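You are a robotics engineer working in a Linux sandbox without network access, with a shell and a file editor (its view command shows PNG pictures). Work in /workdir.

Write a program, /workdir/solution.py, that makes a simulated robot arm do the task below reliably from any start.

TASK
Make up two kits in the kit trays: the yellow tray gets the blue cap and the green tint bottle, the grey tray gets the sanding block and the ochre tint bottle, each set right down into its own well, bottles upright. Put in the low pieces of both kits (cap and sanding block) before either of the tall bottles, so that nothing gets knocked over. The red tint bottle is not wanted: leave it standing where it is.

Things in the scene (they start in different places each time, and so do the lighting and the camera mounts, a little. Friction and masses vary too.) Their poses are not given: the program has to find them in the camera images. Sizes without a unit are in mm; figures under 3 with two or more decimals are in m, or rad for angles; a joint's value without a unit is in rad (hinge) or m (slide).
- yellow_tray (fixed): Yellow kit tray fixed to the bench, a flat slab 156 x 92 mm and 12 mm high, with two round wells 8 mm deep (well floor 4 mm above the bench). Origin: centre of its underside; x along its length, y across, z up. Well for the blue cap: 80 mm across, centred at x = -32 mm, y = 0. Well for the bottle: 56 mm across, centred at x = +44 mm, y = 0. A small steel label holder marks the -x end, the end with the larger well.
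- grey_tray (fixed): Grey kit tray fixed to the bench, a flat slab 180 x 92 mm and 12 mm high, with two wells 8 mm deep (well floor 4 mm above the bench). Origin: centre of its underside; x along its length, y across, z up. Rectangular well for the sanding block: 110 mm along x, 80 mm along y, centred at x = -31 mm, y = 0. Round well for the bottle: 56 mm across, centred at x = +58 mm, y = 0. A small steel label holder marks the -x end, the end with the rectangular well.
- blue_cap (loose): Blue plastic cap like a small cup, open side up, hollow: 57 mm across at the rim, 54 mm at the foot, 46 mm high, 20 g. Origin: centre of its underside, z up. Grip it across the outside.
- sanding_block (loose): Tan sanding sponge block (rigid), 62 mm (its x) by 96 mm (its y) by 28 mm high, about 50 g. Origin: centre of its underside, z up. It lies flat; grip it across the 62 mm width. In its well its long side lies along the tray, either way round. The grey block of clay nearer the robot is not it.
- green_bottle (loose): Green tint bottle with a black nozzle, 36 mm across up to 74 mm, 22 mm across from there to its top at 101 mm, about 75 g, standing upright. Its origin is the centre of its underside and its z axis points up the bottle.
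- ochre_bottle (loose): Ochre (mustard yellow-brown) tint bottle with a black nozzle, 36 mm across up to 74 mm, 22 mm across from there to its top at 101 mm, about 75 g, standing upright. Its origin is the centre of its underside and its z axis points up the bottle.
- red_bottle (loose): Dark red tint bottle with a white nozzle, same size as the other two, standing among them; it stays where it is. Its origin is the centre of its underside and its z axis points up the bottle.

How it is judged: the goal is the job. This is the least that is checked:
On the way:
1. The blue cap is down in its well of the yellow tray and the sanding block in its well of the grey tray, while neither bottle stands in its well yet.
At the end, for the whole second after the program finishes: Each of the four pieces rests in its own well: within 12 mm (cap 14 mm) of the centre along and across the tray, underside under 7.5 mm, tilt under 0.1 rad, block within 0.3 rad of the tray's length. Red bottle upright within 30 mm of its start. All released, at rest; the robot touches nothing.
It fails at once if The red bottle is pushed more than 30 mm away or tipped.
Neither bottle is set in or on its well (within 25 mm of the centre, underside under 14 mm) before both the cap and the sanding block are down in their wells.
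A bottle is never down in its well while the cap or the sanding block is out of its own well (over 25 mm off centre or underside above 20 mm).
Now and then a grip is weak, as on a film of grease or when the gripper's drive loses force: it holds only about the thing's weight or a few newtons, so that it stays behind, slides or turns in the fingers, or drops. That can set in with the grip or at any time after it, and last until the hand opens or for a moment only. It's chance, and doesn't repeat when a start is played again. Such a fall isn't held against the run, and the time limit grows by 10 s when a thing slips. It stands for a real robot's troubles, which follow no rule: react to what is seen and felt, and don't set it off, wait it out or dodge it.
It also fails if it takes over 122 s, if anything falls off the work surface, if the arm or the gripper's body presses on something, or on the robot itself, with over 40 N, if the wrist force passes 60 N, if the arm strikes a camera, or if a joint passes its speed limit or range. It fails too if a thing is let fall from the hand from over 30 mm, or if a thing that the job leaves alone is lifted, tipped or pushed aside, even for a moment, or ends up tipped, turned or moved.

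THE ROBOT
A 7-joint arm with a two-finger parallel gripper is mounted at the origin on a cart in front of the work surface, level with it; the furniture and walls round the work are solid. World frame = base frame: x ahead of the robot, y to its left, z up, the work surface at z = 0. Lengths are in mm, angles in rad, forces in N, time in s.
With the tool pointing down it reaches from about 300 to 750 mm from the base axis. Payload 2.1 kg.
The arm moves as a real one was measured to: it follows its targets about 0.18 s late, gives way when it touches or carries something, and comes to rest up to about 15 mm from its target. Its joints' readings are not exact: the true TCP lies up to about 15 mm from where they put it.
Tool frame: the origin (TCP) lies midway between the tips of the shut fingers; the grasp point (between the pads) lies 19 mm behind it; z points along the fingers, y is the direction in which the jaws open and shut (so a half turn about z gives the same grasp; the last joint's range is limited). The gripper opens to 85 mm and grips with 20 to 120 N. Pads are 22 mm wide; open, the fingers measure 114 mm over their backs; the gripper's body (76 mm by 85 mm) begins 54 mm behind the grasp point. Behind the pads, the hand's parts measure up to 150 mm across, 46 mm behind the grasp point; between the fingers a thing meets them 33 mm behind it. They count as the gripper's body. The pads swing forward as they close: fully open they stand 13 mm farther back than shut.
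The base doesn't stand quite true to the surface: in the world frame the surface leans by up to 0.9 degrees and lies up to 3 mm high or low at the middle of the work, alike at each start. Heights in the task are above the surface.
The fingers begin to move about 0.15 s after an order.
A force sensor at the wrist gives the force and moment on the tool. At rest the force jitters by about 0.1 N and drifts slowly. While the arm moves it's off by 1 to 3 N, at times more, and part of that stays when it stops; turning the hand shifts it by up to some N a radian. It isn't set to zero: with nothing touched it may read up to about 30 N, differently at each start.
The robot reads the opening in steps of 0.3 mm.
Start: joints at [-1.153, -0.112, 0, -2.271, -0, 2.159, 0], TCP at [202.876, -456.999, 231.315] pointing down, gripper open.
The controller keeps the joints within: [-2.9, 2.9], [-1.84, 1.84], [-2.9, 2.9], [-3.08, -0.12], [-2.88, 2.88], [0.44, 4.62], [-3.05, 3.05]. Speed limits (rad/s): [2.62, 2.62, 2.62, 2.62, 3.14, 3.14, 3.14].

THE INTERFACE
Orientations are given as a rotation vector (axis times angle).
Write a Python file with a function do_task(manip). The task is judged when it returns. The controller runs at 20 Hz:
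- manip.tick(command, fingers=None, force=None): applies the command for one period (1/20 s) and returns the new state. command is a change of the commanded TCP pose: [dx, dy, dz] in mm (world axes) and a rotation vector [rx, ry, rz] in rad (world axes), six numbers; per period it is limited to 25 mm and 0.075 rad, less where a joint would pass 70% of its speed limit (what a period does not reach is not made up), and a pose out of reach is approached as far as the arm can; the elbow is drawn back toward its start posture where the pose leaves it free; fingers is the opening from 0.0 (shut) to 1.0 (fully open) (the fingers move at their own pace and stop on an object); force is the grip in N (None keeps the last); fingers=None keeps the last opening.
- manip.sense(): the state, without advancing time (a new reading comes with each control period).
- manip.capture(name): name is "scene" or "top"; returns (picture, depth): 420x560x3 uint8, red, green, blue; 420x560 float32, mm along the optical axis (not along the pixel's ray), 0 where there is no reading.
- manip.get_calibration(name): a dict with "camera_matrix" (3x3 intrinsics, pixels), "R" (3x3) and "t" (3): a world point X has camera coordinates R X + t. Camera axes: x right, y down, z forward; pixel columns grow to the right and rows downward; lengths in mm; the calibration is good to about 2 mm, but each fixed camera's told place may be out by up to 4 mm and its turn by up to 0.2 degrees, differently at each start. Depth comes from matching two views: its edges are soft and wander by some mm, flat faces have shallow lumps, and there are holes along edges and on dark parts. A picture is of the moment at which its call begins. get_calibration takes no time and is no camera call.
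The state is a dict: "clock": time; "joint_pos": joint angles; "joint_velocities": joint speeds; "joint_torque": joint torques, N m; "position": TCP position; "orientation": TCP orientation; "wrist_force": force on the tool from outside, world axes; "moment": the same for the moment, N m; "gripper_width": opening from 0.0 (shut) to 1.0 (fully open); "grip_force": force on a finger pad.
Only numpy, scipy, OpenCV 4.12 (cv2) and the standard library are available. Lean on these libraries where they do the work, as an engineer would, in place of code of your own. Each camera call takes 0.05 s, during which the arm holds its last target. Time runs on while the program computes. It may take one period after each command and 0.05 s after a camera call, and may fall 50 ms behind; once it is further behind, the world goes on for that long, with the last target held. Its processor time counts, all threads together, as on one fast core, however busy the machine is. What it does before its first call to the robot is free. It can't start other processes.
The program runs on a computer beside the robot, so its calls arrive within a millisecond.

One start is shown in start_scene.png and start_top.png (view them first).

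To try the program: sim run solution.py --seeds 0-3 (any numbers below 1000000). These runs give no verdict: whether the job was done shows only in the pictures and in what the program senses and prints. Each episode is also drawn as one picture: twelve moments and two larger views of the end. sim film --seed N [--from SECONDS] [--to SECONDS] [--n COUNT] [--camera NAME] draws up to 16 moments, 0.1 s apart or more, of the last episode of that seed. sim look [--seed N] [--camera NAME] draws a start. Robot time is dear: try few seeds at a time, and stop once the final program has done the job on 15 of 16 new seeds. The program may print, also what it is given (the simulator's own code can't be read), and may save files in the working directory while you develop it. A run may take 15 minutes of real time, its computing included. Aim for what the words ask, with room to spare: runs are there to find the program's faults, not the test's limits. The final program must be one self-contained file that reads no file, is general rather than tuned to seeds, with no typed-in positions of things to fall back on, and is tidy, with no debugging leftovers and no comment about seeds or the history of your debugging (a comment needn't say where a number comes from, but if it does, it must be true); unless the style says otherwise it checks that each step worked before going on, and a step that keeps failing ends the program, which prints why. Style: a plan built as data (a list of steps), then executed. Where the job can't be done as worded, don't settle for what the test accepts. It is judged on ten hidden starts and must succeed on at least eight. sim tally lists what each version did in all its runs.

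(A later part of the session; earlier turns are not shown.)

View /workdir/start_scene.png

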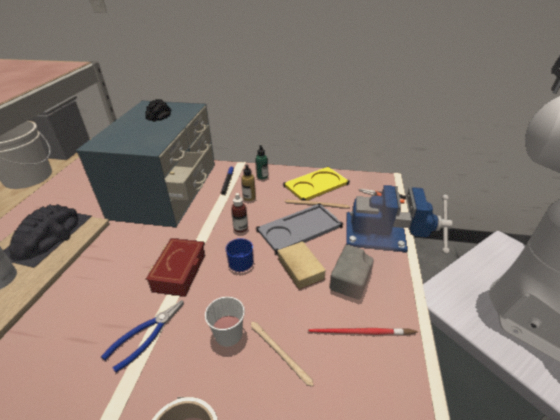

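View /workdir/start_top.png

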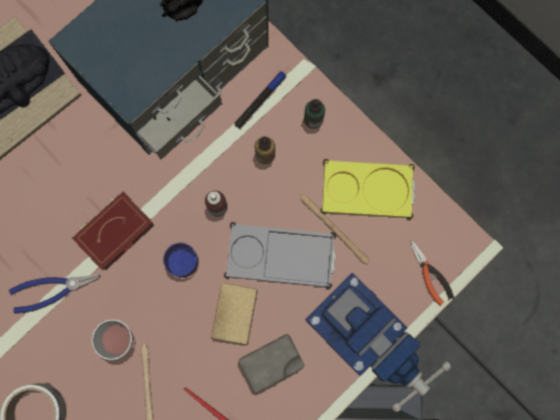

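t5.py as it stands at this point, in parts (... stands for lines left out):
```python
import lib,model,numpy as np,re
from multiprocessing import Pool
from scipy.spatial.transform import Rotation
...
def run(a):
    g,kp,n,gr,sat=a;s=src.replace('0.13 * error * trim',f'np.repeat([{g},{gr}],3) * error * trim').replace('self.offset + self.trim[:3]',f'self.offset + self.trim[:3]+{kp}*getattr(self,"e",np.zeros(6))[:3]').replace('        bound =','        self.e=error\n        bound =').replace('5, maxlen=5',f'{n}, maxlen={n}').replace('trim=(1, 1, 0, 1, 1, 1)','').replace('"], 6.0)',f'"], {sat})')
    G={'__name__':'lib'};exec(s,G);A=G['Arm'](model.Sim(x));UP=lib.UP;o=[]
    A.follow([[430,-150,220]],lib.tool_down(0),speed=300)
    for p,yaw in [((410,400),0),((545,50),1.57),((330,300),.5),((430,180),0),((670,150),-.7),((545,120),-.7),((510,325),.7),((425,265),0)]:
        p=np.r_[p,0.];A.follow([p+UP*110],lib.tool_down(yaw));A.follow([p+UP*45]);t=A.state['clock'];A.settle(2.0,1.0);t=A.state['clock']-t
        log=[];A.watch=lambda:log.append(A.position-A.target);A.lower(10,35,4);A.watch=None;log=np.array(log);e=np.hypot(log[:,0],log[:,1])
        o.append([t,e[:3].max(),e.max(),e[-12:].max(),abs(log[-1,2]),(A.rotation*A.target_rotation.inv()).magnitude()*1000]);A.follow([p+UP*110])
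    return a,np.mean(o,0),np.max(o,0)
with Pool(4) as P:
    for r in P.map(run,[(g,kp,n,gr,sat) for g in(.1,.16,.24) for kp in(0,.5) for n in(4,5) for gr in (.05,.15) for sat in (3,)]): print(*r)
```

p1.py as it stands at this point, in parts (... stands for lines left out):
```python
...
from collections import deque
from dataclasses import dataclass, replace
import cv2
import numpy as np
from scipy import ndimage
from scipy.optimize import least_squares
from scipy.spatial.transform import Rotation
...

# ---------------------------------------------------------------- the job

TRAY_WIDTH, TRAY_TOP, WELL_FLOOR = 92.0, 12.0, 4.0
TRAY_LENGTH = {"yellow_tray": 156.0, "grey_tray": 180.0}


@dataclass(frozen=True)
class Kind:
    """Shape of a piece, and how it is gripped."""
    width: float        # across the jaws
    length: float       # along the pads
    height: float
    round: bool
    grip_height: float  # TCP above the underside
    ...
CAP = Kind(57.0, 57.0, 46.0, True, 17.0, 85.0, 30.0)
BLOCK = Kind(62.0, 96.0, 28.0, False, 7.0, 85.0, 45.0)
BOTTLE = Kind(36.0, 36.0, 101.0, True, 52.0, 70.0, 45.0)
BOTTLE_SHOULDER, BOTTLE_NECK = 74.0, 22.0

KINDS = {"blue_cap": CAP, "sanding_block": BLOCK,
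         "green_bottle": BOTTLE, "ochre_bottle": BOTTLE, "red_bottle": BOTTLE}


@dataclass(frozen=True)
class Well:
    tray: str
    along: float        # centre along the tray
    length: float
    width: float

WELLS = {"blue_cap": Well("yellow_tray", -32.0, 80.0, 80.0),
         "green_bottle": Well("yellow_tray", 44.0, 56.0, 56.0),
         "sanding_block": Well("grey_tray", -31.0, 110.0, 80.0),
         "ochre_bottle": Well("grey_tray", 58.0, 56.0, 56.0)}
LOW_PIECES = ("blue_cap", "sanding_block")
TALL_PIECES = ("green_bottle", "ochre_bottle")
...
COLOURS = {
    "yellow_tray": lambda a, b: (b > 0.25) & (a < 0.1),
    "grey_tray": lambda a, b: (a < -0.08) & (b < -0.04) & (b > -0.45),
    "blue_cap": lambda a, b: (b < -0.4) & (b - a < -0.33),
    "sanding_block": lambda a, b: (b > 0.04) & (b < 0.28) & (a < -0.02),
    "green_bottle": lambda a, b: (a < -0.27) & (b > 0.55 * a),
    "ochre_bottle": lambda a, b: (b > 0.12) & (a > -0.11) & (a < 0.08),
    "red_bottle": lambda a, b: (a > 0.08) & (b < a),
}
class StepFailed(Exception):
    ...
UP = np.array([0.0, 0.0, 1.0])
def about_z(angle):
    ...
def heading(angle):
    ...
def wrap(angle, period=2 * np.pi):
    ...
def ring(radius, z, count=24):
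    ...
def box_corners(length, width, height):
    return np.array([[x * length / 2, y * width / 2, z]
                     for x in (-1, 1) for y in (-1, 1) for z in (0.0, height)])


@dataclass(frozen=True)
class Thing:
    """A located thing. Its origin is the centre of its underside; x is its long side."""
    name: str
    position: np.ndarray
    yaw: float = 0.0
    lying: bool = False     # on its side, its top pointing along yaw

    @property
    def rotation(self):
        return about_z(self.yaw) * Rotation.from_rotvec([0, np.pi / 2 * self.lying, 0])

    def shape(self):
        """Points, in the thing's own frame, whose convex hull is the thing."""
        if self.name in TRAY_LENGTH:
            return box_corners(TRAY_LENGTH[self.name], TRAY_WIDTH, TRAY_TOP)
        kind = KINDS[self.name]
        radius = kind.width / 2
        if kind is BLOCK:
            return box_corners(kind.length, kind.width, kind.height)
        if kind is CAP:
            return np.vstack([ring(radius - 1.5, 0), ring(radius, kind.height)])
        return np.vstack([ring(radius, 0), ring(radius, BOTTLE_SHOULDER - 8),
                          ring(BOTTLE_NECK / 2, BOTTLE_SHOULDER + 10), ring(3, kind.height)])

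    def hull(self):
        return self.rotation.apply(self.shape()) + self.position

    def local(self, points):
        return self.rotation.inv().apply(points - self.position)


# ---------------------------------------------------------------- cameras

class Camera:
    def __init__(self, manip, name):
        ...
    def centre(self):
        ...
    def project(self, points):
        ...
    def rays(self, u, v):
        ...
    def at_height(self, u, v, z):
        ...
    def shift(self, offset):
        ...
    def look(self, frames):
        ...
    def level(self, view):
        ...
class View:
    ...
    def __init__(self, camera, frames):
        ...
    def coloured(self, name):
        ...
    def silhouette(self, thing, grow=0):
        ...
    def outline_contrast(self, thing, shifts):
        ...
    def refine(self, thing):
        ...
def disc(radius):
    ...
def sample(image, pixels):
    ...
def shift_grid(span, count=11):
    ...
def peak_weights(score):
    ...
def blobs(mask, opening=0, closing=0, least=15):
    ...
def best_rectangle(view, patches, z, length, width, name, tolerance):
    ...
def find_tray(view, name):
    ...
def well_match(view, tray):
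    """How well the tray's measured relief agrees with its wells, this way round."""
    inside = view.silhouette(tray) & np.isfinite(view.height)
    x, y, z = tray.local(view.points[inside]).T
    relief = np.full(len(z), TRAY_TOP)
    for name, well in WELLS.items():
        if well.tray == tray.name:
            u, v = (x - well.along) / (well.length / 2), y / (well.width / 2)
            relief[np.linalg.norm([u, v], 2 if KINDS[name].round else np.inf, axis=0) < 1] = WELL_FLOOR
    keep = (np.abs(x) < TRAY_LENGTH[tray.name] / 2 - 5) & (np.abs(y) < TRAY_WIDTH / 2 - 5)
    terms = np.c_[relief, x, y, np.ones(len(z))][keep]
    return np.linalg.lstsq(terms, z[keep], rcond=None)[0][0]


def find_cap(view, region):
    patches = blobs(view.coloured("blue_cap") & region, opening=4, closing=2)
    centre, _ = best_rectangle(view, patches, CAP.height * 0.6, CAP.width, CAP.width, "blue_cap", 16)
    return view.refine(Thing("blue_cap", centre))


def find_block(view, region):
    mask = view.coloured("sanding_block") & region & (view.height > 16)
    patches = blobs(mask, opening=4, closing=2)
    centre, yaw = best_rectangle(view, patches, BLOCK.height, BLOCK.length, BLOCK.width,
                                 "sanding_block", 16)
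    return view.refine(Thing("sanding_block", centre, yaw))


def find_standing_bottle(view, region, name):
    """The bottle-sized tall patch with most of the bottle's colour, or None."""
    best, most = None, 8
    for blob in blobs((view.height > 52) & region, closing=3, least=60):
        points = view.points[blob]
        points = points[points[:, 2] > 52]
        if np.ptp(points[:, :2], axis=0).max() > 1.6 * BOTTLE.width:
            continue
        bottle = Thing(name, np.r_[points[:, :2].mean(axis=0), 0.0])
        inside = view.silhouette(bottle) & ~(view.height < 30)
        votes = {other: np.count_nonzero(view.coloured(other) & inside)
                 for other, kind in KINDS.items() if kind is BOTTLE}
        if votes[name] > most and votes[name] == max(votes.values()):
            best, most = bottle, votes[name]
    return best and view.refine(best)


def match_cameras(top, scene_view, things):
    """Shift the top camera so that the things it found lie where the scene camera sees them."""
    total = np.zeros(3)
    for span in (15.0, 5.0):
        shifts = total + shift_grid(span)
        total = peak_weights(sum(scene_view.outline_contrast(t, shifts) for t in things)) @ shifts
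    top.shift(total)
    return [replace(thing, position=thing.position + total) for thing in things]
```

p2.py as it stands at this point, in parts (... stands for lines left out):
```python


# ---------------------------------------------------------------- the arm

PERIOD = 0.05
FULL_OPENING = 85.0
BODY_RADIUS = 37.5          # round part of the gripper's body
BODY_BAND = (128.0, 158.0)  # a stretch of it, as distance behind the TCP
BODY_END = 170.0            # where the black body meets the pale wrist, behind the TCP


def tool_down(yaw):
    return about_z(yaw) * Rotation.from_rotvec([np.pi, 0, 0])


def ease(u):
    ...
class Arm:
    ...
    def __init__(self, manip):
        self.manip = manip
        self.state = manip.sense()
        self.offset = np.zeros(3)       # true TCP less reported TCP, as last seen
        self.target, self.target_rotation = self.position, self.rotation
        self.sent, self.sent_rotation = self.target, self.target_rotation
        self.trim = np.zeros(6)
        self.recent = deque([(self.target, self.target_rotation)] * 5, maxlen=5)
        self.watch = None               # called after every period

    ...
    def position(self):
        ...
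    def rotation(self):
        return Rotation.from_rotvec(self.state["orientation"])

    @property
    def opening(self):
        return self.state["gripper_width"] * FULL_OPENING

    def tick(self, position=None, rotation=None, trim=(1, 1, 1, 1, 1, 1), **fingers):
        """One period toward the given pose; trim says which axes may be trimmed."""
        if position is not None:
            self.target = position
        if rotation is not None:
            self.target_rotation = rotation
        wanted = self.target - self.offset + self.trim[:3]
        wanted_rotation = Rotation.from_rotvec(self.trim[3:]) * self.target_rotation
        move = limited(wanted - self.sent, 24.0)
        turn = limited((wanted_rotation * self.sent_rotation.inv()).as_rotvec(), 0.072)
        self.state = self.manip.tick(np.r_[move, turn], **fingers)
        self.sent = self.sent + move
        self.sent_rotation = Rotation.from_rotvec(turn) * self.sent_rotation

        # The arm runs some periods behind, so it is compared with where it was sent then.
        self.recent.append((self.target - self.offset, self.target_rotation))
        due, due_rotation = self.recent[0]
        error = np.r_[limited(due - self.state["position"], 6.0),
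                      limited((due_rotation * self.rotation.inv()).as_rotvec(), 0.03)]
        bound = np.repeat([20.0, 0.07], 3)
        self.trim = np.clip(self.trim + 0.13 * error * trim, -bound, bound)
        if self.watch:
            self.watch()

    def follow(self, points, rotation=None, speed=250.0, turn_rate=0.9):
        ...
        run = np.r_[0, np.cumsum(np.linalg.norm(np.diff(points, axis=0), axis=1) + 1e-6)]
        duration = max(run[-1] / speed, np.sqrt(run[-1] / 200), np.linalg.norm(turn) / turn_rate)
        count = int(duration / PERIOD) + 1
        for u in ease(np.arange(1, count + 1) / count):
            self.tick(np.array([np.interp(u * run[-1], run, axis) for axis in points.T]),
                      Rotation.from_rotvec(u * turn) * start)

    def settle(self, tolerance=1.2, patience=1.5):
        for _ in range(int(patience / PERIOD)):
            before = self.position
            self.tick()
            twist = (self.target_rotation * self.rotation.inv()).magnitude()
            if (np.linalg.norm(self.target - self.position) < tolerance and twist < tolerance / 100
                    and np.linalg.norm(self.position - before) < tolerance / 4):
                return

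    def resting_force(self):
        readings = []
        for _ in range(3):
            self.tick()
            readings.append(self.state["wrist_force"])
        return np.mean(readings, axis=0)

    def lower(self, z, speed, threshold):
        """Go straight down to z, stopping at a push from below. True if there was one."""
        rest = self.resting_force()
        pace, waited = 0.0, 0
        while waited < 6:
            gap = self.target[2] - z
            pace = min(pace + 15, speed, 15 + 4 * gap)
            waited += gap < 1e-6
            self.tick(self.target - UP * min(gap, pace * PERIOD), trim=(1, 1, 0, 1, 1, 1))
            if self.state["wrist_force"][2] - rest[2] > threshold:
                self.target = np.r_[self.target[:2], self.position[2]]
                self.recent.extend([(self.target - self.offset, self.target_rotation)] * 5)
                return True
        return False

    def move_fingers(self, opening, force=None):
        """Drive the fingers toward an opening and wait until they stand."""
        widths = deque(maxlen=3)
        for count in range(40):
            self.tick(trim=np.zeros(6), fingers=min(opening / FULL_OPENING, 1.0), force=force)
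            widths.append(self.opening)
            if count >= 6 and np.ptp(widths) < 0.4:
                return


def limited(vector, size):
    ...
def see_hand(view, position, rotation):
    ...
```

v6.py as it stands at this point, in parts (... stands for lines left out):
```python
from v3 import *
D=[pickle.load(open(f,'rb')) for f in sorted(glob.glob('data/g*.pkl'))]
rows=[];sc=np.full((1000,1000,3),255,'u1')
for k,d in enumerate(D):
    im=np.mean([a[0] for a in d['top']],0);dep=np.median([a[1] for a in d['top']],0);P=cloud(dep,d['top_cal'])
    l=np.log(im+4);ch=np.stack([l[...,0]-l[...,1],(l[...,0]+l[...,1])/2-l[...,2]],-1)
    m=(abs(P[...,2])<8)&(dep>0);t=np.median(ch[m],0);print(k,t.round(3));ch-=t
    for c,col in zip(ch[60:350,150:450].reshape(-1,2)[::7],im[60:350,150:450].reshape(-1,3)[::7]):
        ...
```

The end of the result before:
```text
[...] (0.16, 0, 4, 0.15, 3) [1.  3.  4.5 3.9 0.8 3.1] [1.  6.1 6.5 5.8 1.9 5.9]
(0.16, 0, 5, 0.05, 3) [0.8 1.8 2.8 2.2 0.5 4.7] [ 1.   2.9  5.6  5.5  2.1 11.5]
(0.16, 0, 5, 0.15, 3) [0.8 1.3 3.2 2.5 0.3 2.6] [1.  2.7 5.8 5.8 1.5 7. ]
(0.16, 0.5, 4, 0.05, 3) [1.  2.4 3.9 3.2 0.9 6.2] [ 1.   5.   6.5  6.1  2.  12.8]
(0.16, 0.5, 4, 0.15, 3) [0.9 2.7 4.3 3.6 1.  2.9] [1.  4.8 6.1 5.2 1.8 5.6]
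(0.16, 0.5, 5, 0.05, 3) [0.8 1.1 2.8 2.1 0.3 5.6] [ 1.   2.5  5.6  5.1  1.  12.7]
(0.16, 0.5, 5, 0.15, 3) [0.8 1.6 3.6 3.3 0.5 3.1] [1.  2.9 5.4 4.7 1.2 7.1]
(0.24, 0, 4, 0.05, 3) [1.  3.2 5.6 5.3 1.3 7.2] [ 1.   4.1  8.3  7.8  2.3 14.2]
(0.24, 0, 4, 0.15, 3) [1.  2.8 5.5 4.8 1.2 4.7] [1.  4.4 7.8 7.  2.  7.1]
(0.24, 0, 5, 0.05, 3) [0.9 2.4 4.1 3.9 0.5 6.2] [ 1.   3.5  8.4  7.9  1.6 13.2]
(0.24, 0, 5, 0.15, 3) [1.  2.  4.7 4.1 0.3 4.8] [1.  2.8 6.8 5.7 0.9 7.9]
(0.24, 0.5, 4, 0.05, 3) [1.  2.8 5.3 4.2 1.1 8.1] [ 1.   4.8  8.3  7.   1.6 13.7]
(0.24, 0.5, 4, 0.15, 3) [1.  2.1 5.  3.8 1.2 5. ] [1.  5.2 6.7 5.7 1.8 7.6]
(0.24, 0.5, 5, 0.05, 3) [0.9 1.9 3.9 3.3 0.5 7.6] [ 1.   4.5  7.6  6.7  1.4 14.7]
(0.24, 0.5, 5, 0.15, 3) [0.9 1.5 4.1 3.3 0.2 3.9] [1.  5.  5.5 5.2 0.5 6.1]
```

```bash
cd /workdir; python3 - <<'E'
s=open('t5.py').read()
s=s.replace("g,kp,n,gr,sat=a","g,kp,n,gr,sat,gl,sp=a").replace(".replace('trim=(1, 1, 0, 1, 1, 1)','')",".replace('trim=(1, 1, 0, 1, 1, 1)',f'trim=(1,1,1,{gl},{gl},1)')").replace("lower(10,35,4)","lower(10,sp,4)")
s=s.replace("[(g,kp,n,gr,sat) for g in(.1,.16,.24) for kp in(0,.5) for n in(4,5) for gr in (.05,.15) for sat in (3,)]","[(g,kp,n,gr,3,gl,sp) for g in(.12,.2) for kp in(.5,1) for n in(5,6) for gr,gl in ((.1,0),(.03,0)) for sp in (20,40)]")
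open('t5.py','w').write(s)
E
OMP_NUM_THREADS=1 python3 t5.py
```

```text
(0.12, 0.5, 5, 0.1, 3, 0, 20) [0.8 1.3 2.5 1.3 0.2 8.7] [ 1.   1.8  5.5  3.6  0.6 15.2]
(0.12, 0.5, 5, 0.1, 3, 0, 40) [0.7 1.2 2.9 2.  0.6 7.1] [ 1.   1.8  6.5  6.3  1.7 16.6]
(0.12, 0.5, 5, 0.03, 3, 0, 20) [0.7 1.6 2.1 0.9 0.1 8.5] [ 1.   2.3  4.1  1.6  0.3 17.5]
(0.12, 0.5, 5, 0.03, 3, 0, 40) [0.7 1.6 2.5 1.5 0.3 8.8] [ 1.   2.6  5.1  4.6  1.3 15.6]
(0.12, 0.5, 6, 0.1, 3, 0, 20) [0.8 1.5 2.2 0.8 1.  6.4] [ 1.   4.7  4.7  1.5  1.2 11.6]
(0.12, 0.5, 6, 0.1, 3, 0, 40) [0.8 1.5 2.6 1.3 1.8 6.8] [ 1.   4.7  5.3  4.4  2.1 12. ]
(0.12, 0.5, 6, 0.03, 3, 0, 20) [0.9 1.7 2.1 0.4 1.  7.7] [ 1.   5.3  5.3  0.6  1.2 12.6]
(0.12, 0.5, 6, 0.03, 3, 0, 40) [0.9 1.7 2.3 1.1 1.7 8.1] [ 1.   5.3  5.3  3.4  1.9 11.1]
(0.12, 1, 5, 0.1, 3, 0, 20) [0.7 1.4 2.8 1.5 0.2 7.5] [ 1.   3.1  5.6  2.9  0.3 19.2]
(0.12, 1, 5, 0.1, 3, 0, 40) [0.7 1.5 3.4 2.7 1.1 7.7] [ 1.   3.   6.8  6.   1.8 19.9]
(0.12, 1, 5, 0.03, 3, 0, 20) [0.7 1.7 2.8 1.5 0.4 9.1] [ 1.   3.1  5.2  2.6  0.8 17.1]
(0.12, 1, 5, 0.03, 3, 0, 40) [ 0.7  1.7  3.2  2.5  0.8 10. ] [ 1.   2.9  6.   5.2  1.8 18.8]
(0.12, 1, 6, 0.1, 3, 0, 20) [0.7 1.5 2.3 1.1 1.2 5.4] [1.  4.2 4.7 2.1 2.1 9.8]
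(0.12, 1, 6, 0.1, 3, 0, 40) [0.7 1.4 2.5 1.7 1.1 6.3] [ 1.   4.2  5.3  4.2  1.7 11.7]
(0.12, 1, 6, 0.03, 3, 0, 20) [0.7 1.7 2.1 0.7 0.9 7.9] [ 1.   4.7  4.7  1.1  1.2 13. ]
(0.12, 1, 6, 0.03, 3, 0, 40) [0.7 1.7 2.2 1.4 1.2 8.8] [ 1.   4.7  4.7  3.6  1.5 13.3]
(0.2, 0.5, 5, 0.1, 3, 0, 20) [0.8 1.5 3.2 1.3 0.3 9.5] [ 1.   3.2  6.   2.4  0.9 18.4]
(0.2, 0.5, 5, 0.1, 3, 0, 40) [ 0.9  1.6  4.3  3.5  0.6 10.5] [ 1.   3.3  7.2  6.8  1.3 19.4]
(0.2, 0.5, 5, 0.03, 3, 0, 20) [0.9 1.6 2.8 1.4 0.3 9.3] [ 1.   2.8  5.9  2.7  0.8 16. ]
(0.2, 0.5, 5, 0.03, 3, 0, 40) [0.9 1.5 3.7 3.4 0.8 9.6] [ 1.   2.7  7.   6.5  1.4 17.9]
(0.2, 0.5, 6, 0.1, 3, 0, 20) [0.9 0.9 1.4 0.8 1.  6.2] [ 1.   1.3  3.2  1.8  1.1 13. ]
(0.2, 0.5, 6, 0.1, 3, 0, 40) [0.9 0.9 1.6 1.3 1.7 7.3] [ 1.   1.3  4.   2.1  2.1 13.5]
(0.2, 0.5, 6, 0.03, 3, 0, 20) [0.9 0.7 1.1 0.5 1.  7.8] [ 1.   1.3  2.4  0.7  1.3 13.4]
(0.2, 0.5, 6, 0.03, 3, 0, 40) [0.9 0.7 1.4 1.2 1.6 8.4] [ 1.   1.4  2.8  2.   2.2 11.9]
(0.2, 1, 5, 0.1, 3, 0, 20) [0.8 1.9 3.  1.3 0.7 8.7] [ 1.   4.6  5.9  1.9  1.5 19.4]
(0.2, 1, 5, 0.1, 3, 0, 40) [0.8 1.9 3.5 3.2 1.1 9.1] [ 1.   4.6  6.6  5.9  1.9 20.5]
(0.2, 1, 5, 0.03, 3, 0, 20) [0.8 2.  3.1 1.5 0.7 9.3] [ 1.   4.2  6.4  2.3  1.7 18. ]
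(0.2, 1, 5, 0.03, 3, 0, 40) [ 0.8  2.1  3.7  3.3  0.8 10.4] [ 1.   4.5  7.3  7.   1.5 20.4]
(0.2, 1, 6, 0.1, 3, 0, 20) [0.8 1.  1.7 1.1 0.8 6.5] [ 1.   1.9  3.7  2.   1.8 10.4]
(0.2, 1, 6, 0.1, 3, 0, 40) [0.8 1.  2.  1.6 1.9 7.9] [ 1.   1.9  4.4  3.4  2.6 13.1]
(0.2, 1, 6, 0.03, 3, 0, 20) [0.8 0.7 1.4 1.1 0.9 7.7] [ 1.   1.2  2.5  2.   1.3 13.6]
(0.2, 1, 6, 0.03, 3, 0, 40) [0.8 0.8 1.5 1.4 1.4 8.6] [ 1.   1.2  3.   2.1  2.2 12. ]
```

```bash
cd /workdir; python3 - <<'E'
a=open('p1.py').read();b=open('p2.py').read()
def rep(s,o,n):
    assert s.count(o)==1,o
    return s.replace(o,n)
a=rep(a,'''    lying: bool = False     # on its side, its top pointing along yaw

    @property
    def rotation(self):
        return about_z(self.yaw) * Rotation.from_rotvec([0, np.pi / 2 * self.lying, 0])
''','''    tilt: float = 0.0       # its top leans this far toward yaw

    @property
    def lying(self):
        return self.tilt > 1.0

    @property
    def rotation(self):
        return about_z(self.yaw) * Rotation.from_rotvec([0, self.tilt, 0])
''')
a=rep(a,'''        return np.vstack([ring(radius, 0), ring(radius, BOTTLE_SHOULDER - 8),
''','''        return np.vstack([ring(radius - 1, 0), ring(radius - 1, BOTTLE_SHOULDER - 11),
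''')
a=rep(a,'''    def local(self''','''    def solid(self):
        """Points filling the piece."""
        kind = KINDS[self.name]
        if kind is BLOCK:
            points = box_points(kind.length / 2, -kind.width / 2, kind.width / 2, 0, kind.height)
        else:
            points = cylinder_points(kind.width / 2, 0, kind.height)
        return self.rotation.apply(points) + self.position

    def local(self''')
a=rep(a,'''@dataclass(frozen=True)
class Thing''','''def spaced(low, high, step=14.0):
    return np.linspace(low, high, int(np.ceil((high - low) / step)) + 1)


def box_points(half_x, low_y, high_y, low_z, high_z):
    grid = np.meshgrid(spaced(-half_x, half_x), spaced(low_y, high_y), spaced(low_z, high_z))
    return np.stack(grid, axis=-1).reshape(-1, 3)


def cylinder_points(radius, low, high):
    return np.vstack([ring(r, z, 16) for z in spaced(low, high, 25) for r in (radius / 2, radius)])


@dataclass(frozen=True)
class Thing''')
a=rep(a,'''    relief = np.full(len(z), TRAY_TOP)
    for name, well in WELLS.items():
        if well.tray == tray.name:
            u, v = (x - well.along) / (well.length / 2), y / (well.width / 2)
            relief[np.linalg.norm([u, v], 2 if KINDS[name].round else np.inf, axis=0) < 1] = WELL_FLOOR
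    keep = (np.abs(x) < TRAY_LENGTH[tray.name] / 2 - 5) & (np.abs(y) < TRAY_WIDTH / 2 - 5)
    terms = np.c_[relief, x, y, np.ones(len(z))][keep]
    return np.linalg.lstsq(terms, z[keep], rcond=None)[0][0]
''','''    keep = (np.abs(x) < TRAY_LENGTH[tray.name] / 2 - 5) & (np.abs(y) < TRAY_WIDTH / 2 - 5)
    terms = np.c_[tray_relief(tray, view.points[inside]), x, y, np.ones(len(z))][keep]
    return np.linalg.lstsq(terms, z[keep], rcond=None)[0][0]


def tray_relief(tray, points):
    """Height of the tray's surface under each point; zero beside the tray."""
    x, y, _ = tray.local(points).T
    relief = TRAY_TOP * ((np.abs(x) < TRAY_LENGTH[tray.name] / 2) & (np.abs(y) < TRAY_WIDTH / 2))
    for name, well in WELLS.items():
        if well.tray == tray.name:
            offset = [(x - well.along) / (well.length / 2), y / (well.width / 2)]
            order = 2 if KINDS[name].round else np.inf
            relief[np.linalg.norm(offset, order, axis=0) < 1] = WELL_FLOOR
    return relief
''')
a=rep(a,'''    centre, _ = best_rectangle(view, patches, CAP.height * 0.6, CAP.width, CAP.width, "blue_cap", 16)
    return view.refine(Thing("blue_cap", centre))
''','''    centre, _ = best_rectangle(view, patches, CAP.height / 2, CAP.width, CAP.width, "blue_cap", 18)
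    middle = np.linalg.norm(view.points[..., :2] - centre[:2], axis=-1) < CAP.width / 4
    if middle.any() and np.median(view.height[middle]) > 0.7 * CAP.height:
        raise StepFailed("the blue_cap has tipped over, and this program cannot right it")
    return Thing("blue_cap", centre)
''')
a=rep(a,'return view.refine(Thing("sanding_block", centre, yaw))','return Thing("sanding_block", centre, yaw)')
a=rep(a,'''    return best and view.refine(best)
''','''    return best


def find_lying_bottle(view, region, name):
    """The raised patch with most of the bottle's colour, taken as a bottle on its side."""
    colour = view.coloured(name)
    patches = blobs((view.height > 21) & region, opening=2, closing=2, least=300)
    blob = max(patches, key=lambda patch: colour[patch].sum(), default=None)
    if blob is None or colour[blob].sum() < 20:
        raise StepFailed(f"cannot find the {name}")
    radius = BOTTLE.width / 2
    z = np.clip(np.nanpercentile(view.height[blob], 88) - radius, radius, radius + TRAY_TOP)
    centre, yaw = best_rectangle(view, [blob], z, BOTTLE.height - 8, BOTTLE.width, name, 25)
    along = (view.camera.at_height(blob[1], blob[0], z) - centre) @ heading(yaw)
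    if along.mean() > 0:        # the bulk lies toward the base
        yaw, along = yaw + np.pi, -along
    return Thing(name, centre + along.min() * heading(yaw) + z * UP, yaw, np.pi / 2)


def with_lean(scene_view, bottle):
    """The bottle with its lean, if the side view shows that it does not stand straight."""
    points = scene_view.points[np.isfinite(scene_view.height)] - bottle.position
    toward = (scene_view.camera.centre - bottle.position)[:2]
    points = points[(np.hypot(points[:, 0], points[:, 1]) < 30) & (points[:, 2] > 14)
                    & (points[:, 2] < BOTTLE_SHOULDER - 10)
                    & (points[:, :2] @ toward > -4 * np.linalg.norm(toward))]
    if len(points) < 130 or np.ptp(np.percentile(points[:, 2], [10, 90])) < 33:
        return bottle
    fit = least_squares(
        lambda p: np.linalg.norm(points[:, :2] - p[:2] - p[2:] * points[:, 2:], axis=1)
        - BOTTLE.width / 2, np.zeros(4), loss="soft_l1", x_scale=[1, 1, 0.02, 0.02]).x
    lean = np.hypot(*fit[2:])
    print("lean", bottle.name, len(points), fit.round(2))
    if lean < 0.15:
        return bottle
    return Thing(bottle.name, bottle.position + [*fit[:2], 0], np.arctan2(fit[3], fit[2]), lean)
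''')
b=rep(b,'BODY_END = 170.0 ','BODY_END = 175.8 ')
b=rep(b,'''        self.trim = np.zeros(6)
        self.recent = deque([(self.target, self.target_rotation)] * 5, maxlen=5)
''','''        self.error, self.trim = np.zeros(6), np.zeros(6)
        self.recent = deque([(self.target, self.target_rotation)] * LAG, maxlen=LAG)
''')
b=rep(b,'FULL_OPENING = 85.0\n','''LAG = 6                     # periods from giving a target to seeing the arm there
TRIM_GAIN = np.array([0.2, 0.2, 0.2, 0.04, 0.04, 0.12])
TRIM_BOUND = np.array([25.0, 25.0, 20.0, 0.05, 0.05, 0.07])
FULL_OPENING = 85.0
''')
b=rep(b,'''trim=(1, 1, 1, 1, 1, 1), **fingers):
        """One period toward the given pose; trim says which axes may be trimmed."""''','''trim=True, **fingers):
        """One period toward the given pose. Without trim the arm is left to give way."""''')
b=rep(b,'self.offset + self.trim[:3]','self.offset + self.trim[:3] + 0.5 * self.error[:3]')
b=rep(b,'''        error = np.r_[limited(due - self.state["position"], 6.0),
                      limited((due_rotation * self.rotation.inv()).as_rotvec(), 0.03)]
        bound = np.repeat([20.0, 0.07], 3)
        self.trim = np.clip(self.trim + 0.13 * error * trim, -bound, bound)
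''','''        if trim:
            self.error = np.r_[limited(due - self.state["position"], 3.0),
                               limited((due_rotation * self.rotation.inv()).as_rotvec(), 0.03)]
            self.trim = np.clip(self.trim + TRIM_GAIN * self.error, -TRIM_BOUND, TRIM_BOUND)
''')
b=rep(b,'''    def settle(self, tolerance=1.2, patience=1.5):''','''    def halt(self):
        """Take the pose the arm has now as its target."""
        self.target, self.target_rotation = self.position, self.rotation
        self.recent.extend([(self.target - self.offset, self.target_rotation)] * LAG)

    def settle(self, tolerance=1.5, patience=1.2):''')
b=rep(b,'twist < tolerance / 100','twist < tolerance / 60')
b=rep(b,'''    def resting_force(self):
        readings = []
        for _ in range(3):
            self.tick()
            readings.append(self.state["wrist_force"])
        return np.mean(readings, axis=0)

    def lower(self, z, speed, threshold):''','''    def lower(self, z, speed, threshold=4.0):''')
b=rep(b,'rest = self.resting_force()','rest = self.state["wrist_force"][2]')
b=rep(b,'[2] - rest[2] >','[2] - rest >')
b=rep(b,', trim=(1, 1, 0, 1, 1, 1))',')')
b=rep(b,'waited < 6','waited < LAG')
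b=rep(b,'''                self.target = np.r_[self.target[:2], self.position[2]]
                self.recent.extend([(self.target - self.offset, self.target_rotation)] * 5)
''','''                self.halt()
''')
b=rep(b,'trim=np.zeros(6), fingers','trim=False, fingers')
open('p1.py','w').write(a);open('p2.py','w').write(b)
E
cat > p3.py <<'E'


# ---------------------------------------------------------------- keeping clear

CLUTTER = 17.0      # what is lower than this is passed over by everything carried
SHOULDER = np.array([0.0, 0.0, 333.0])
FLANGE_BEHIND = 280.0


@dataclass(frozen=True)
class Pose:
    position: np.ndarray
    rotation: Rotation

    def place(self, points):
        return points @ self.rotation.as_matrix().T + self.position

    def local(self, points):
        return (points - self.position) @ self.rotation.as_matrix()

    def wrist_turn(self):
        """About the angle that the last joint takes in this pose."""
        x, y, _, _ = self.rotation.as_quat()
        return wrap(np.arctan2(self.position[1], self.position[0]) - 2 * np.arctan2(y, x))

    def reachable(self):
        reach = np.linalg.norm(self.place(-FLANGE_BEHIND * UP) - SHOULDER)
        return 350 < reach < 755 and abs(self.wrist_turn()) < 2.4


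def hand_points(opening):
    """Points filling the hand and wrist, in the tool frame."""
    side = np.vstack([box_points(11, opening / 2, opening / 2 + 15, -52, 0),
                      box_points(20, 0, 66 + opening / 9, -110, -54)])
    return np.vstack([side, side * [1, -1, 1], cylinder_points(43, -175, -110),
                      cylinder_points(90, -235, -185), cylinder_points(125, -380, -290)])


class Obstacles:
    """Sideways distance to the nearest obstacle, for any point over the bench."""
    CORNER, CELL, CELLS, LAYER, LAYERS = np.array([50.0, -350.0]), 3.0, 330, 6.0, 46

    def __init__(self, points):
        points = points[points[:, 2] > CLUTTER]
        height = np.zeros((self.CELLS, self.CELLS), np.float32)
        np.maximum.at(height, self.cells(points), points[:, 2])
        height = cv2.morphologyEx(height, cv2.MORPH_CLOSE, disc(3))
        self.distance = self.CELL * np.array([
            np.minimum(cv2.distanceTransform(np.uint8(height <= k * self.LAYER), cv2.DIST_L2, 5), 99)
            for k in range(self.LAYERS)])

    def cells(self, points):
        index = np.clip(np.rint((points[..., :2] - self.CORNER) / self.CELL), 0, self.CELLS - 1)
        return index[..., 0].astype(int), index[..., 1].astype(int)

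    def clearance(self, points, headroom):
        """Least distance from the points to anything that comes within headroom under them."""
        layer = np.clip((points[..., 2] - headroom) // self.LAYER, 0, self.LAYERS - 1)
        return self.distance[(layer.astype(int), *self.cells(points))].min()

    def route(self, start, goal, body, lowest, headroom, margin):
        """A low, level and clear path for the TCP from above start to above goal.

        body is what moves with the hand, in the tool frame; it stays above lowest.
        """
        u = np.linspace(0, 1, 17)[:, None]
        turn = (goal.rotation * start.rotation.inv()).as_rotvec()
        turned = body @ (Rotation.from_rotvec(u * turn) * start.rotation).as_matrix().swapaxes(1, 2)
        chord = (goal.position - start.position) * [1, 1, 0]
        line = start.position * [1, 1, 0] + u * chord
        bow = 4 * u * (1 - u) * np.cross(UP, chord) / (np.linalg.norm(chord) + 30)
        floor = max(lowest - turned[..., 2].min(), goal.position[2])
        for z in floor + np.arange(0, 220, 10):
            for aside in (0, 20, -20, 40, -40, 65, -65, 90, -90):
                path = line + aside * bow + z * UP
                swept = turned + path[:, None]
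                ends = self.clearance(swept[[0, -1]], headroom)
                if self.clearance(swept, headroom) >= np.clip(ends - 2, 0.6 * margin, margin):
                    return path
        raise StepFailed("there is no clear path for the hand")


# ---------------------------------------------------------------- what is where

class Bench:
    """The trays, the pieces and the clutter, as last seen."""

    def __init__(self, manip):
        self.top, self.scene = Camera(manip, "top"), Camera(manip, "scene")
        self.trays, self.pieces = {}, {}

    def survey(self):
        """Find everything, with the arm out of view, and remember what is not a piece."""
        view = self.top.level(self.top.look(4))
        side = self.scene.level(self.scene.look(3))
        self.free = np.ones(view.height.shape, bool)
        self.trays = {name: find_tray(view, name) for name in TRAY_LENGTH}
        low = [self.find(view, name) for name in LOW_PIECES]
        offset = match_cameras(side, [*self.trays.values(), *low])
        self.top.shift(offset)
        self.trays = {name: replace(tray, position=tray.position + offset)
                      for name, tray in self.trays.items()}
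        view = View(self.top, view.frames)
        self.pieces = {name: self.find(view, name) for name in KINDS}

        covered = np.any([view.silhouette(piece, 5) for piece in self.pieces.values()], axis=0)
        height = cv2.medianBlur(np.nan_to_num(view.height).astype(np.float32), 5)
        fixed = (height > CLUTTER) & ~covered
        self.clutter = view.points[fixed & (np.abs(view.height - height) < 12)]
        self.free = cv2.dilate(np.uint8(fixed), disc(1)) == 0
        bare = (np.linalg.norm(view.chroma, axis=-1) < 0.06) & (np.abs(height) < 8) | covered
        bare &= ~np.any([view.silhouette(tray) for tray in self.trays.values()], axis=0)
        rows, columns = np.nonzero(cv2.erode(np.uint8(bare), disc(18), borderValue=0)[::9, ::9])
        self.spots = self.top.at_height(9 * columns, 9 * rows, 0.0)

    def update(self, names):
        view, side = self.top.look(3), self.scene.look(2)
        for name in names:
            piece = self.find(view, name)
            if KINDS[name] is BOTTLE and not piece.lying:
                piece = with_lean(side, piece)
            self.pieces[name] = piece

    def find(self, view, name):
        region = self.free & ~(view.height > 135)
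        if KINDS[name] is CAP:
            piece = find_cap(view, region)
        elif KINDS[name] is BLOCK:
            piece = find_block(view, region)
        else:
            piece = find_standing_bottle(view, region, name)
        if piece is None:
            for other in self.pieces.values():
                if other.name != name:
                    region &= ~view.silhouette(other, 2)
            return view.refine(find_lying_bottle(view, region, name))
        ground = sum(tray_relief(tray, piece.solid()) for tray in self.trays.values()).mean()
        return view.refine(replace(piece, position=piece.position + ground * UP))

    def obstacles(self, without=None):
        others = [piece.solid() for name, piece in self.pieces.items() if name != without]
        return Obstacles(np.vstack([self.clutter, *others]))

    def home(self, name):
        """The piece as it is to rest in its well."""
        well = WELLS[name]
        tray = self.trays[well.tray]
        return Thing(name, tray.position + well.along * heading(tray.yaw) + WELL_FLOOR * UP, tray.yaw)

    def seated(self, name, slack=0.0):
        """Whether the piece is upright and so far inside its well that it must be on the floor."""
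        piece, home, well = self.pieces[name], self.home(name), WELLS[name]
        print("seated?", name, home.local(piece.position).round(1), round(wrap(piece.yaw - home.yaw, np.pi), 3), piece.tilt)
        if piece.tilt > 0:
            return False
        outline = home.local(piece.hull())[:, :2]
        if KINDS[name].round:
            return np.linalg.norm(outline, axis=1).max() < well.width / 2 - 3.5 + slack
        return bool(np.all(np.abs(outline) < np.array([well.length, well.width]) / 2 - 0.5 + slack))


# ---------------------------------------------------------------- choosing a grip

@dataclass(frozen=True)
class Move:
    """Taking a piece with the hand at grip, and letting go with the hand at release."""
    piece: Thing
    goal: Thing
    grip: Pose
    release: Pose

    @classmethod
    def of(cls, piece, goal, grip):
        turn = goal.rotation * piece.rotation.inv()
        release = Pose(goal.position + turn.apply(grip.position - piece.position), turn * grip.rotation)
        return cls(piece, goal, grip, release)

    def effort(self):
        turn = (self.release.rotation * self.grip.rotation.inv()).magnitude()
        return (5 * turn + 2 * abs(self.grip.wrist_turn()) + 2 * abs(self.release.wrist_turn())
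                + np.linalg.norm(self.goal.position - self.piece.position) / 30)

    def feasible(self):
        return (self.grip.reachable() and self.release.reachable()
                and abs(self.grip.wrist_turn() - self.release.wrist_turn()) < 2.6)


def best_move(moves, obstacles):
    """The move with most room round the hand for the least effort, or None if none has room."""
    best, best_score = None, -np.inf
    for move in sorted(filter(Move.feasible, moves), key=Move.effort):
        if 40 - move.effort() < best_score:
            break
        hand = hand_points(KINDS[move.piece.name].opening)
        room = min(obstacles.clearance(move.grip.place(hand), 3),
                   obstacles.clearance(move.release.place(hand), 3),
                   obstacles.clearance(move.goal.solid(), 0))
        score = min(room, 40) - move.effort()
        if room >= 4 and score > best_score:
            best, best_score = move, score
    return best


def upright_moves(piece, home):
    """Ways of taking a standing piece from above and putting it in its well."""
    kind = KINDS[piece.name]
    point = piece.position + piece.rotation.apply(kind.grip_height * UP)
    if not kind.round:
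        yaws, turns = piece.yaw + np.array([0, np.pi]), home.yaw - piece.yaw + np.array([0, np.pi])
    elif piece.tilt > 0:        # the jaws close along the lean, and so straighten it
        yaws, turns = piece.yaw + np.radians([-105, -90, -75, 75, 90, 105]), np.radians(range(-90, 91, 30))
    else:
        yaws, turns = np.radians(range(0, 360, 15)), np.radians(range(-90, 91, 30))
    piece = Thing(piece.name, point - kind.grip_height * UP, piece.yaw)
    return [Move.of(piece, replace(home, yaw=piece.yaw + turn), Pose(point, tool_down(yaw)))
            for yaw in yaws for turn in turns]


def lying_grips(bottle, slant):
    """The two grips across a lying bottle, the hand leaning toward its nozzle by slant."""
    for flip in (0, np.pi):
        rotation = about_z(bottle.yaw) * Rotation.from_rotvec([0, slant, 0]) * tool_down(flip)
        yield Pose(bottle.position + 48 * heading(bottle.yaw) + rotation.apply(9 * UP), rotation)


def righting_moves(bottle, spots):
    """Ways of standing a lying bottle on a bare spot: the hand leans one way, then the other."""
    return [Move.of(bottle, Thing(bottle.name, spot, bottle.yaw + turn), grip)
            for slant in np.radians([45, 33]) for grip in lying_grips(bottle, slant)
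            if grip.reachable() for spot in spots for turn in np.radians(range(-90, 91, 45))]


def turning_moves(bottle, spots):
    """Ways of laying a lying bottle on a bare spot, facing another way."""
    rest = BOTTLE.width / 2 * UP
    return [Move.of(bottle, replace(bottle, position=spot + rest - 40 * heading(yaw), yaw=yaw), grip)
            for grip in lying_grips(bottle, 0.0) for spot in spots
            for yaw in bottle.yaw + np.radians(range(-135, 136, 45))]


# ---------------------------------------------------------------- doing it

LOOK_POSE = Pose(np.array([430.0, -70.0, 200.0]), tool_down(0.0))   # clear of both cameras' views
ATTEMPTS = 5


class Upset(Exception):
    """A try at moving a piece went wrong, and can be made again."""


class Kitter:
    def __init__(self, manip):
        self.bench = Bench(manip)
        self.arm = Arm(manip)

    # The steps of a plan.

    def seat(self, name):
        """Bring one piece into its well, looking at the result after every try."""
        for _ in range(ATTEMPTS):
            obstacles = self.bench.obstacles(without=name)
            try:
                self.transfer(self.choose(name, obstacles), obstacles)
            except Upset as upset:
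                print(f"{self.arm.state['clock']:.1f} s, {name}: {upset}")
                self.let_go()
                self.look(name, surely_clear=False)
            else:
                self.look(name, surely_clear=True)
            if self.bench.seated(name):
                return
        raise StepFailed(f"the {name} is not in its well after {ATTEMPTS} tries")

    def confirm(self, *names):
        """Check that the pieces are, or still are, in their wells."""
        self.bench.update(names)
        for name in names:
            if not self.bench.seated(name, slack=2.0):
                raise StepFailed(f"the {name} is out of its well")

    # Their parts.

    def choose(self, name, obstacles):
        piece = self.bench.pieces[name]
        if not piece.lying:
            move = best_move(upright_moves(piece, self.bench.home(name)), obstacles)
        else:
            spots = [spot for spot in self.bench.spots
                     if obstacles.clearance(spot, 0) > 60 and 400 < np.hypot(*spot[:2]) < 700]
            spots = sorted(spots, key=lambda spot: np.linalg.norm(spot - piece.position))[:60:4]
            move = best_move(righting_moves(piece, spots), obstacles)
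            if move is None:
                move = best_move([turn for turn in turning_moves(piece, spots[:8])
                                  if self.can_right(turn.goal, obstacles)], obstacles)
        if move is None:
            raise StepFailed(f"there is no room to grip the {name}")
        return move

    @staticmethod
    def can_right(bottle, obstacles):
        hand = hand_points(BOTTLE.opening)
        return any(grip.reachable() and obstacles.clearance(grip.place(hand), 3) > 15
                   for grip in lying_grips(bottle, np.radians(45)))

    def transfer(self, move, obstacles):
        held = self.pick(move)
        self.carry(move, held, obstacles)
        self.set_down(move, held)

    def pick(self, move):
        """Grip the piece. Returns where the hand is to be when the piece is at its goal."""
        arm, kind = self.arm, KINDS[move.piece.name]
        top = move.piece.solid()[:, 2].max()
        hover = Pose(np.r_[move.grip.position[:2], top + 14], move.grip.rotation)
        self.travel(hover, kind.opening)
        self.align()
        if arm.lower(move.grip.position[2], speed=60.0, threshold=6.0):
            if arm.position[2] > move.grip.position[2] + 6:
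                raise Upset("the fingers met something on the way down")
            arm.follow([arm.target + 3 * UP])
        arm.settle(patience=0.5)
        print("grip err", (arm.position - move.grip.position).round(1), arm.state["clock"])
        arm.move_fingers(0.0, kind.force)
        if abs(arm.opening - kind.width) > 7:
            raise Upset(f"the jaws closed to {arm.opening:.0f} mm")
        # The jaws centre the piece; along the pads it keeps the offset that the hand had.
        missed = move.grip.local(arm.position) * [1, 0, 1]
        print("gripped", arm.opening, arm.state["grip_force"], missed.round(1))
        return Pose(move.release.place(missed), move.release.rotation)

    def carry(self, move, release, obstacles):
        """Take the piece to just above its goal, low and slowly, minding the grip."""
        arm, kind = self.arm, KINDS[move.piece.name]
        self.watch(width=arm.opening)
        body = np.vstack([hand_points(kind.width), move.grip.local(move.piece.solid())])
        path = obstacles.route(move.grip, release, body, lowest=36, headroom=20, margin=20)
        print("carry z", (path[0, 2] - move.grip.position[2]).round(), "aside", np.linalg.norm(path[8] - (path[0] + path[-1]) / 2).round())
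        arm.follow(path[:1], speed=70.0)
        arm.follow(path, release.rotation, speed=110.0, turn_rate=0.75)
        if path[-1, 2] > release.position[2] + 40:
            arm.follow([release.position + 34 * UP], speed=70.0)
        self.align()

    def set_down(self, move, release):
        arm = self.arm
        touched = arm.lower(release.position[2] - 10, speed=25.0)
        print("set down", touched, (arm.position - release.position).round(1), (arm.rotation * release.rotation.inv()).as_rotvec().round(3), arm.state["clock"])
        arm.watch = None
        if not touched and arm.position[2] > 25 + KINDS[move.piece.name].grip_height:
            raise Upset("the hand did not get down to the goal")
        self.open_and_rise(move.goal.solid()[:, 2].max())

    def let_go(self):
        """After an upset: stop, lower whatever is still held until it is borne, and leave it."""
        arm = self.arm
        arm.watch = None
        arm.halt()
        arm.settle(tolerance=4.0, patience=0.5)
        if arm.state["grip_force"] > 0 and arm.opening > 6:
            arm.lower(8.0, speed=35.0, threshold=3.0)
            self.open_and_rise(BOTTLE.height + TRAY_TOP)
        else:
            arm.follow([arm.target + max(130 - arm.target[2], 0) * UP], speed=150.0)

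    def open_and_rise(self, top):
        arm = self.arm
        arm.move_fingers(arm.opening + 24)
        arm.halt()
        back = -arm.target_rotation.apply(UP)
        if back[2] < 0.9:
            arm.follow([arm.target + 45 * back], speed=80.0)
        arm.follow([arm.target + max(top + 14 - arm.target[2], 0) * UP], speed=90.0)

    def travel(self, goal, opening, lowest=0.0):
        """Move the empty hand over everything to the goal."""
        arm = self.arm
        self.watch()
        start = Pose(arm.target, arm.target_rotation)
        path = self.bench.obstacles().route(start, goal, hand_points(FULL_OPENING),
                                            lowest=max(lowest, 60), headroom=25, margin=35)
        if path[0, 2] > start.position[2]:
            arm.follow(path[:1])
        else:
            path[:, 2] = np.linspace(start.position[2], path[0, 2], len(path))
        arm.tick(fingers=opening / FULL_OPENING)
        arm.follow(path, goal.rotation, speed=280.0)
        if path[-1, 2] > goal.position[2]:
            arm.follow([goal.position], speed=120.0)

    def align(self):
        """Look at the hand, and correct for what the joints do not tell."""
        arm = self.arm
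        arm.settle(tolerance=3.0)
        if arm.rotation.apply(UP)[2] > -0.9:
            return
        for _ in range(3):
            seen = see_hand(self.bench.scene.look(2), arm.position, arm.rotation)
            arm.tick()
            print("align", seen if seen is None else (arm.offset + seen).round(1), arm.state["clock"])
            if seen is not None:
                arm.offset = arm.offset + seen
                arm.settle()
                return
        raise Upset("the scene camera does not see the hand")

    def look(self, name, surely_clear):
        """Take the arm out of the way and see where the piece has come to be."""
        if surely_clear:
            self.bench.pieces[name] = self.last_goal
        self.travel(LOOK_POSE, FULL_OPENING, lowest=LOOK_POSE.position[2])
        self.arm.settle(tolerance=20.0)
        self.bench.update([name])

    def watch(self, width=None):
        """From now on, give up the move on a collision or, given the width held, on a slip."""
        arm, rest = self.arm, self.arm.state["wrist_force"]

        def check():
            if width is not None and arm.opening < width - 4:
                raise Upset("it slipped in the fingers")
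            if np.linalg.norm(arm.state["wrist_force"] - rest) > 28:
                raise Upset("the hand ran into something")
        arm.watch = check


def make_plan(bench):
    """The steps as (action, pieces). Far wells come first, so nothing is carried over a full one."""
    def far_first(names):
        middle = np.mean([bench.pieces[name].position for name in names], axis=0)
        return sorted(names, key=lambda name: -np.linalg.norm(bench.home(name).position - middle))

    return [*[(Kitter.seat, (name,)) for name in far_first(LOW_PIECES)],
            (Kitter.confirm, LOW_PIECES),
            *[(Kitter.seat, (name,)) for name in far_first(TALL_PIECES)],
            (Kitter.confirm, LOW_PIECES + TALL_PIECES)]


def do_task(manip):
    kitter = Kitter(manip)
    try:
        kitter.bench.survey()
        for action, names in make_plan(kitter.bench):
            action(kitter, *names)
            print(f"{manip.sense()['clock']:.1f} s, done: {action.__name__} {', '.join(names)}")
    except (StepFailed, Upset) as failure:
        print(f"Stopped: {failure}")
E
python3 - <<'E'
a=open('p1.py').read();c=open('p3.py').read()
i=a.index('def match_cameras')
a=a[:i]+'''def match_cameras(scene_view, things):
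    """The shift that puts things found by the top camera where the scene camera sees them."""
    total = np.zeros(3)
    for span in (15.0, 5.0):
        shifts = total + shift_grid(span)
        total = peak_weights(sum(scene_view.outline_contrast(t, shifts) for t in things)) @ shifts
    return total
'''
c=c.replace('''                self.look(name, surely_clear=False)
            else:
                self.look(name, surely_clear=True)
''','''            self.look(name)
''').replace('''name, surely_clear):''','name):').replace('''        if surely_clear:
            self.bench.pieces[name] = self.last_goal
''','').replace('''        self.travel(LOOK_POSE, FULL_OPENING, lowest=LOOK_POSE.position[2])
''','''        arm = self.arm
        arm.follow([np.r_[arm.target[:2], max(arm.target[2], 135)]])
        self.travel(LOOK_POSE, FULL_OPENING)
''').replace(", opening, lowest=0.0):",", opening):").replace("lowest=max(lowest, 60)","lowest=60")
open('solution.py','w').write(a+open('p2.py').read()+c)
E
cat > t6.py <<'E'
from solution import *
import pickle,glob,time
np.set_printoptions(precision=1,suppress=True,linewidth=220)
class M:
    def __init__(s,d): s.d=d;s.i=0
    def get_calibration(s,n): return s.d[n+'_cal']
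    def capture(s,n): s.i+=1;return s.d[n][s.i%len(s.d[n])]
    def sense(s): return s.d['s']
if __name__=='__main__':
  for k,f in enumerate(sorted(glob.glob('data/g*.pkl'))):
    K=Kitter(M(pickle.load(open(f,'rb'))));B=K.bench;t0=time.process_time();B.survey();o=[f'{time.process_time()-t0:.2f}',len(B.spots)]
    if k<8: B.update(TALL_PIECES)
    t0=time.process_time()
    for act,names in make_plan(B):
        if act is Kitter.seat:
            n=names[0];ob=B.obstacles(n);mv=K.choose(n,ob);kind=KINDS[n];h=hand_points(kind.opening)
            path=ob.route(mv.grip,mv.release,np.vstack([hand_points(kind.width),mv.grip.local(mv.piece.solid())]),36,20,20)
            o.append('| %s room %.0f %.0f j7 %.1f %.1f z%.0f a%.0f'%(n[:4],ob.clearance(mv.grip.place(h),3),ob.clearance(mv.release.place(h),3),mv.grip.wrist_turn(),mv.release.wrist_turn(),path[0,2]-mv.grip.position[2],np.linalg.norm(path[8]-(path[0]+path[-1])/2)))
            B.pieces[n]=mv.goal
    print(k,*o,f'{time.process_time()-t0:.2f}')
E
OMP_NUM_THREADS=1 python3 t6.py
```

```text
lean green_bottle 264 [ 1.2 -0.3  0.   0. ]
lean ochre_bottle 230 [-0.8 -0.8  0.1  0. ]
0 0.27 436 | sand room 44 107 j7 0.8 -1.4 z36 a0 | blue room 38 39 j7 -0.8 -1.2 z36 a17 | ochr room 43 71 j7 0.1 -0.1 z36 a0 | gree room 63 32 j7 -0.5 -0.5 z36 a0 0.44
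lean green_bottle 234 [-1.1  0.2 -0.  -0. ]
lean ochre_bottle 192 [ 0.   3.8 -0.  -0.1]
1 0.22 451 | blue room 46 125 j7 0.2 -0.5 z36 a0 | sand room 23 23 j7 0.8 -1.2 z36 a0 | ochr room 64 71 j7 -0.0 0.3 z56 a36 | gree room 39 33 j7 -0.9 -1.1 z36 a0 0.43
lean green_bottle 176 [-2.4  6.   0.  -0.1]
lean ochre_bottle 234 [ 0.7  1.8 -0.  -0. ]
2 0.26 422 | blue room 41 120 j7 0.2 -0.5 z36 a0 | sand room 29 26 j7 0.8 -1.2 z36 a0 | ochr room 38 89 j7 -0.2 0.0 z56 a17 | gree room 103 32 j7 -0.8 -0.9 z36 a0 0.43
lean green_bottle 240 [-2.8 -0.5  0.1  0. ]
lean ochre_bottle 288 [-3.2 -1.   0.1  0. ]
3 0.23 445 | sand room 19 112 j7 0.6 -1.4 z66 a37 | blue room 61 80 j7 0.2 -0.1 z36 a0 | ochr room 47 66 j7 0.3 -0.1 z36 a0 | gree room 59 35 j7 -0.9 -0.8 z36 a0 0.41
lean green_bottle 220 [-2.   4.2  0.1 -0. ]
lean ochre_bottle 259 [-3.4 -0.   0.1  0. ]
4 0.23 393 | blue room 49 128 j7 0.2 -0.5 z36 a0 | sand room 17 26 j7 0.8 -1.1 z36 a0 | gree room 32 31 j7 -0.7 -0.9 z36 a0 | ochr room 72 112 j7 0.0 0.0 z36 a0 0.40
lean green_bottle 185 [ 2.9  5.5 -0.  -0.1]
lean ochre_bottle 236 [-1.2  4.8  0.  -0.1]
5 0.23 434 | sand room 45 105 j7 0.8 -1.4 z36 a0 | blue room 34 74 j7 -0.0 -0.4 z36 a18 | gree room 50 28 j7 -0.8 -0.5 z76 a18 | ochr room 44 83 j7 0.1 -0.1 z36 a0 0.47
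lean green_bottle 158 [-1.2  8.   0.  -0.2]
lean ochre_bottle 218 [ 2.   0.4 -0.  -0. ]
6 0.23 436 | sand room 19 105 j7 1.0 1.6 z36 a0 | blue room 45 64 j7 0.5 0.1 z36 a0 | gree room 51 32 j7 0.1 -0.7 z77 a36 | ochr room 44 65 j7 0.1 -0.1 z36 a0 0.35
lean green_bottle 228 [-3.5  1.4  0.1 -0. ]
lean ochre_bottle 175 [-2.9  6.7  0.1 -0.1]
7 0.23 440 | blue room 51 122 j7 0.2 -0.5 z36 a0 | sand room 25 37 j7 0.9 -1.1 z36 a0 | ochr room 57 71 j7 -0.0 0.3 z56 a59 | gree room 44 32 j7 -0.9 -1.1 z36 a0 0.44
8 0.23 435 | sand room 40 103 j7 0.7 -1.4 z36 a0 | blue room 37 58 j7 0.5 0.2 z36 a0 | ochr room 43 80 j7 0.1 -0.0 z36 a0 | gree room 70 29 j7 -0.5 -0.5 z36 a0 0.43
9 0.23 421 | sand room 26 96 j7 0.9 1.7 z76 a37 | blue room 69 72 j7 0.2 -0.1 z36 a0 | gree room 56 33 j7 -1.1 -0.8 z76 a18 | ochr room 41 76 j7 0.1 -0.0 z36 a0 0.45
10 0.24 405 | sand room 25 95 j7 0.9 1.6 z76 a37 | blue room 65 62 j7 0.2 -0.1 z36 a0 | ochr room 48 55 j7 0.3 -0.0 z36 a0 | gree room 50 37 j7 -0.9 -0.8 z36 a0 0.47
11 0.24 449 | blue room 50 125 j7 0.2 -0.5 z36 a0 | sand room 24 19 j7 0.9 1.9 z36 a18 | ochr room 49 82 j7 -0.0 0.3 z56 a36 | gree room 50 35 j7 -0.9 -1.1 z36 a0 0.43
12 0.25 424 | blue room 47 125 j7 0.5 -0.2 z36 a0 | sand room 21 26 j7 0.9 -1.1 z36 a0 | ochr room 40 89 j7 -0.1 0.0 z56 a17 | gree room 103 29 j7 -0.8 -0.8 z36 a0 0.45
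13 0.24 447 | blue room 43 113 j7 0.5 -0.2 z36 a0 | sand room 19 33 j7 0.9 -1.1 z36 a0 | ochr room 44 82 j7 -0.0 0.3 z56 a36 | gree room 32 29 j7 -0.7 -0.9 z36 a0 0.44
14 0.24 426 | blue room 51 132 j7 0.2 -0.5 z36 a0 | sand room 23 30 j7 0.7 -1.3 z36 a18 | ochr room 36 72 j7 -0.1 0.0 z56 a17 | gree room 95 33 j7 -1.1 -1.1 z36 a0 0.44
15 0.22 452 | sand room 26 117 j7 1.0 1.7 z76 a19 | blue room 71 65 j7 0.2 -0.1 z36 a0 | gree room 46 37 j7 -0.8 -0.8 z36 a0 | ochr room 59 77 j7 -0.0 -0.1 z36 a0 0.45
16 0.23 450 | sand room 17 102 j7 1.0 1.6 z76 a19 | blue room 82 68 j7 0.2 -0.1 z36 a0 | ochr room 43 70 j7 0.3 -0.1 z36 a0 | gree room 59 35 j7 -0.9 -0.8 z36 a0 0.46
17 0.23 423 | blue room 33 123 j7 0.2 -0.5 z36 a19 | sand room 61 40 j7 0.5 -1.1 z36 a0 | ochr room 52 49 j7 -0.0 0.3 z56 a36 | gree room 47 35 j7 -0.9 -1.1 z36 a0 0.47
18 0.22 437 | blue room 46 131 j7 0.2 -0.5 z36 a0 | sand room 21 25 j7 0.9 -1.2 z36 a0 | gree room 50 32 j7 -0.8 -1.1 z36 a18 | ochr room 46 96 j7 -0.1 0.0 z36 a17 0.41
19 0.22 413 | blue room 33 99 j7 -0.8 -1.5 z56 a37 | sand room 46 35 j7 0.8 -1.1 z36 a0 | ochr room 56 67 j7 -0.0 0.3 z56 a36 | gree room 41 35 j7 -0.9 -1.1 z36 a0 0.52
20 0.25 416 | blue room 43 116 j7 0.5 -0.2 z36 a0 | sand room 25 22 j7 0.8 -1.2 z36 a0 | gree room 49 32 j7 -0.9 -1.1 z36 a0 | ochr room 79 96 j7 0.0 0.0 z36 a0 0.42
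21 0.23 413 | sand room 39 110 j7 0.5 -1.4 z76 a37 | blue room 66 79 j7 0.2 -0.1 z36 a0 | gree room 39 40 j7 -1.1 -0.8 z76 a36 | ochr room 50 83 j7 0.1 -0.1 z36 a0 0.46
22 0.23 419 | sand room 33 110 j7 1.0 1.7 z36 a0 | blue room 36 62 j7 0.5 0.1 z36 a0 | gree room 57 32 j7 -0.5 -0.5 z36 a0 | ochr room 49 65 j7 -0.0 -0.0 z36 a0 0.42
23 0.23 427 | blue room 32 105 j7 -0.8 -1.5 z56 a19 | sand room 36 38 j7 0.8 -1.2 z36 a0 | gree room 50 33 j7 -0.7 -1.1 z36 a18 | ochr room 43 122 j7 -0.1 0.1 z36 a17 0.48
```

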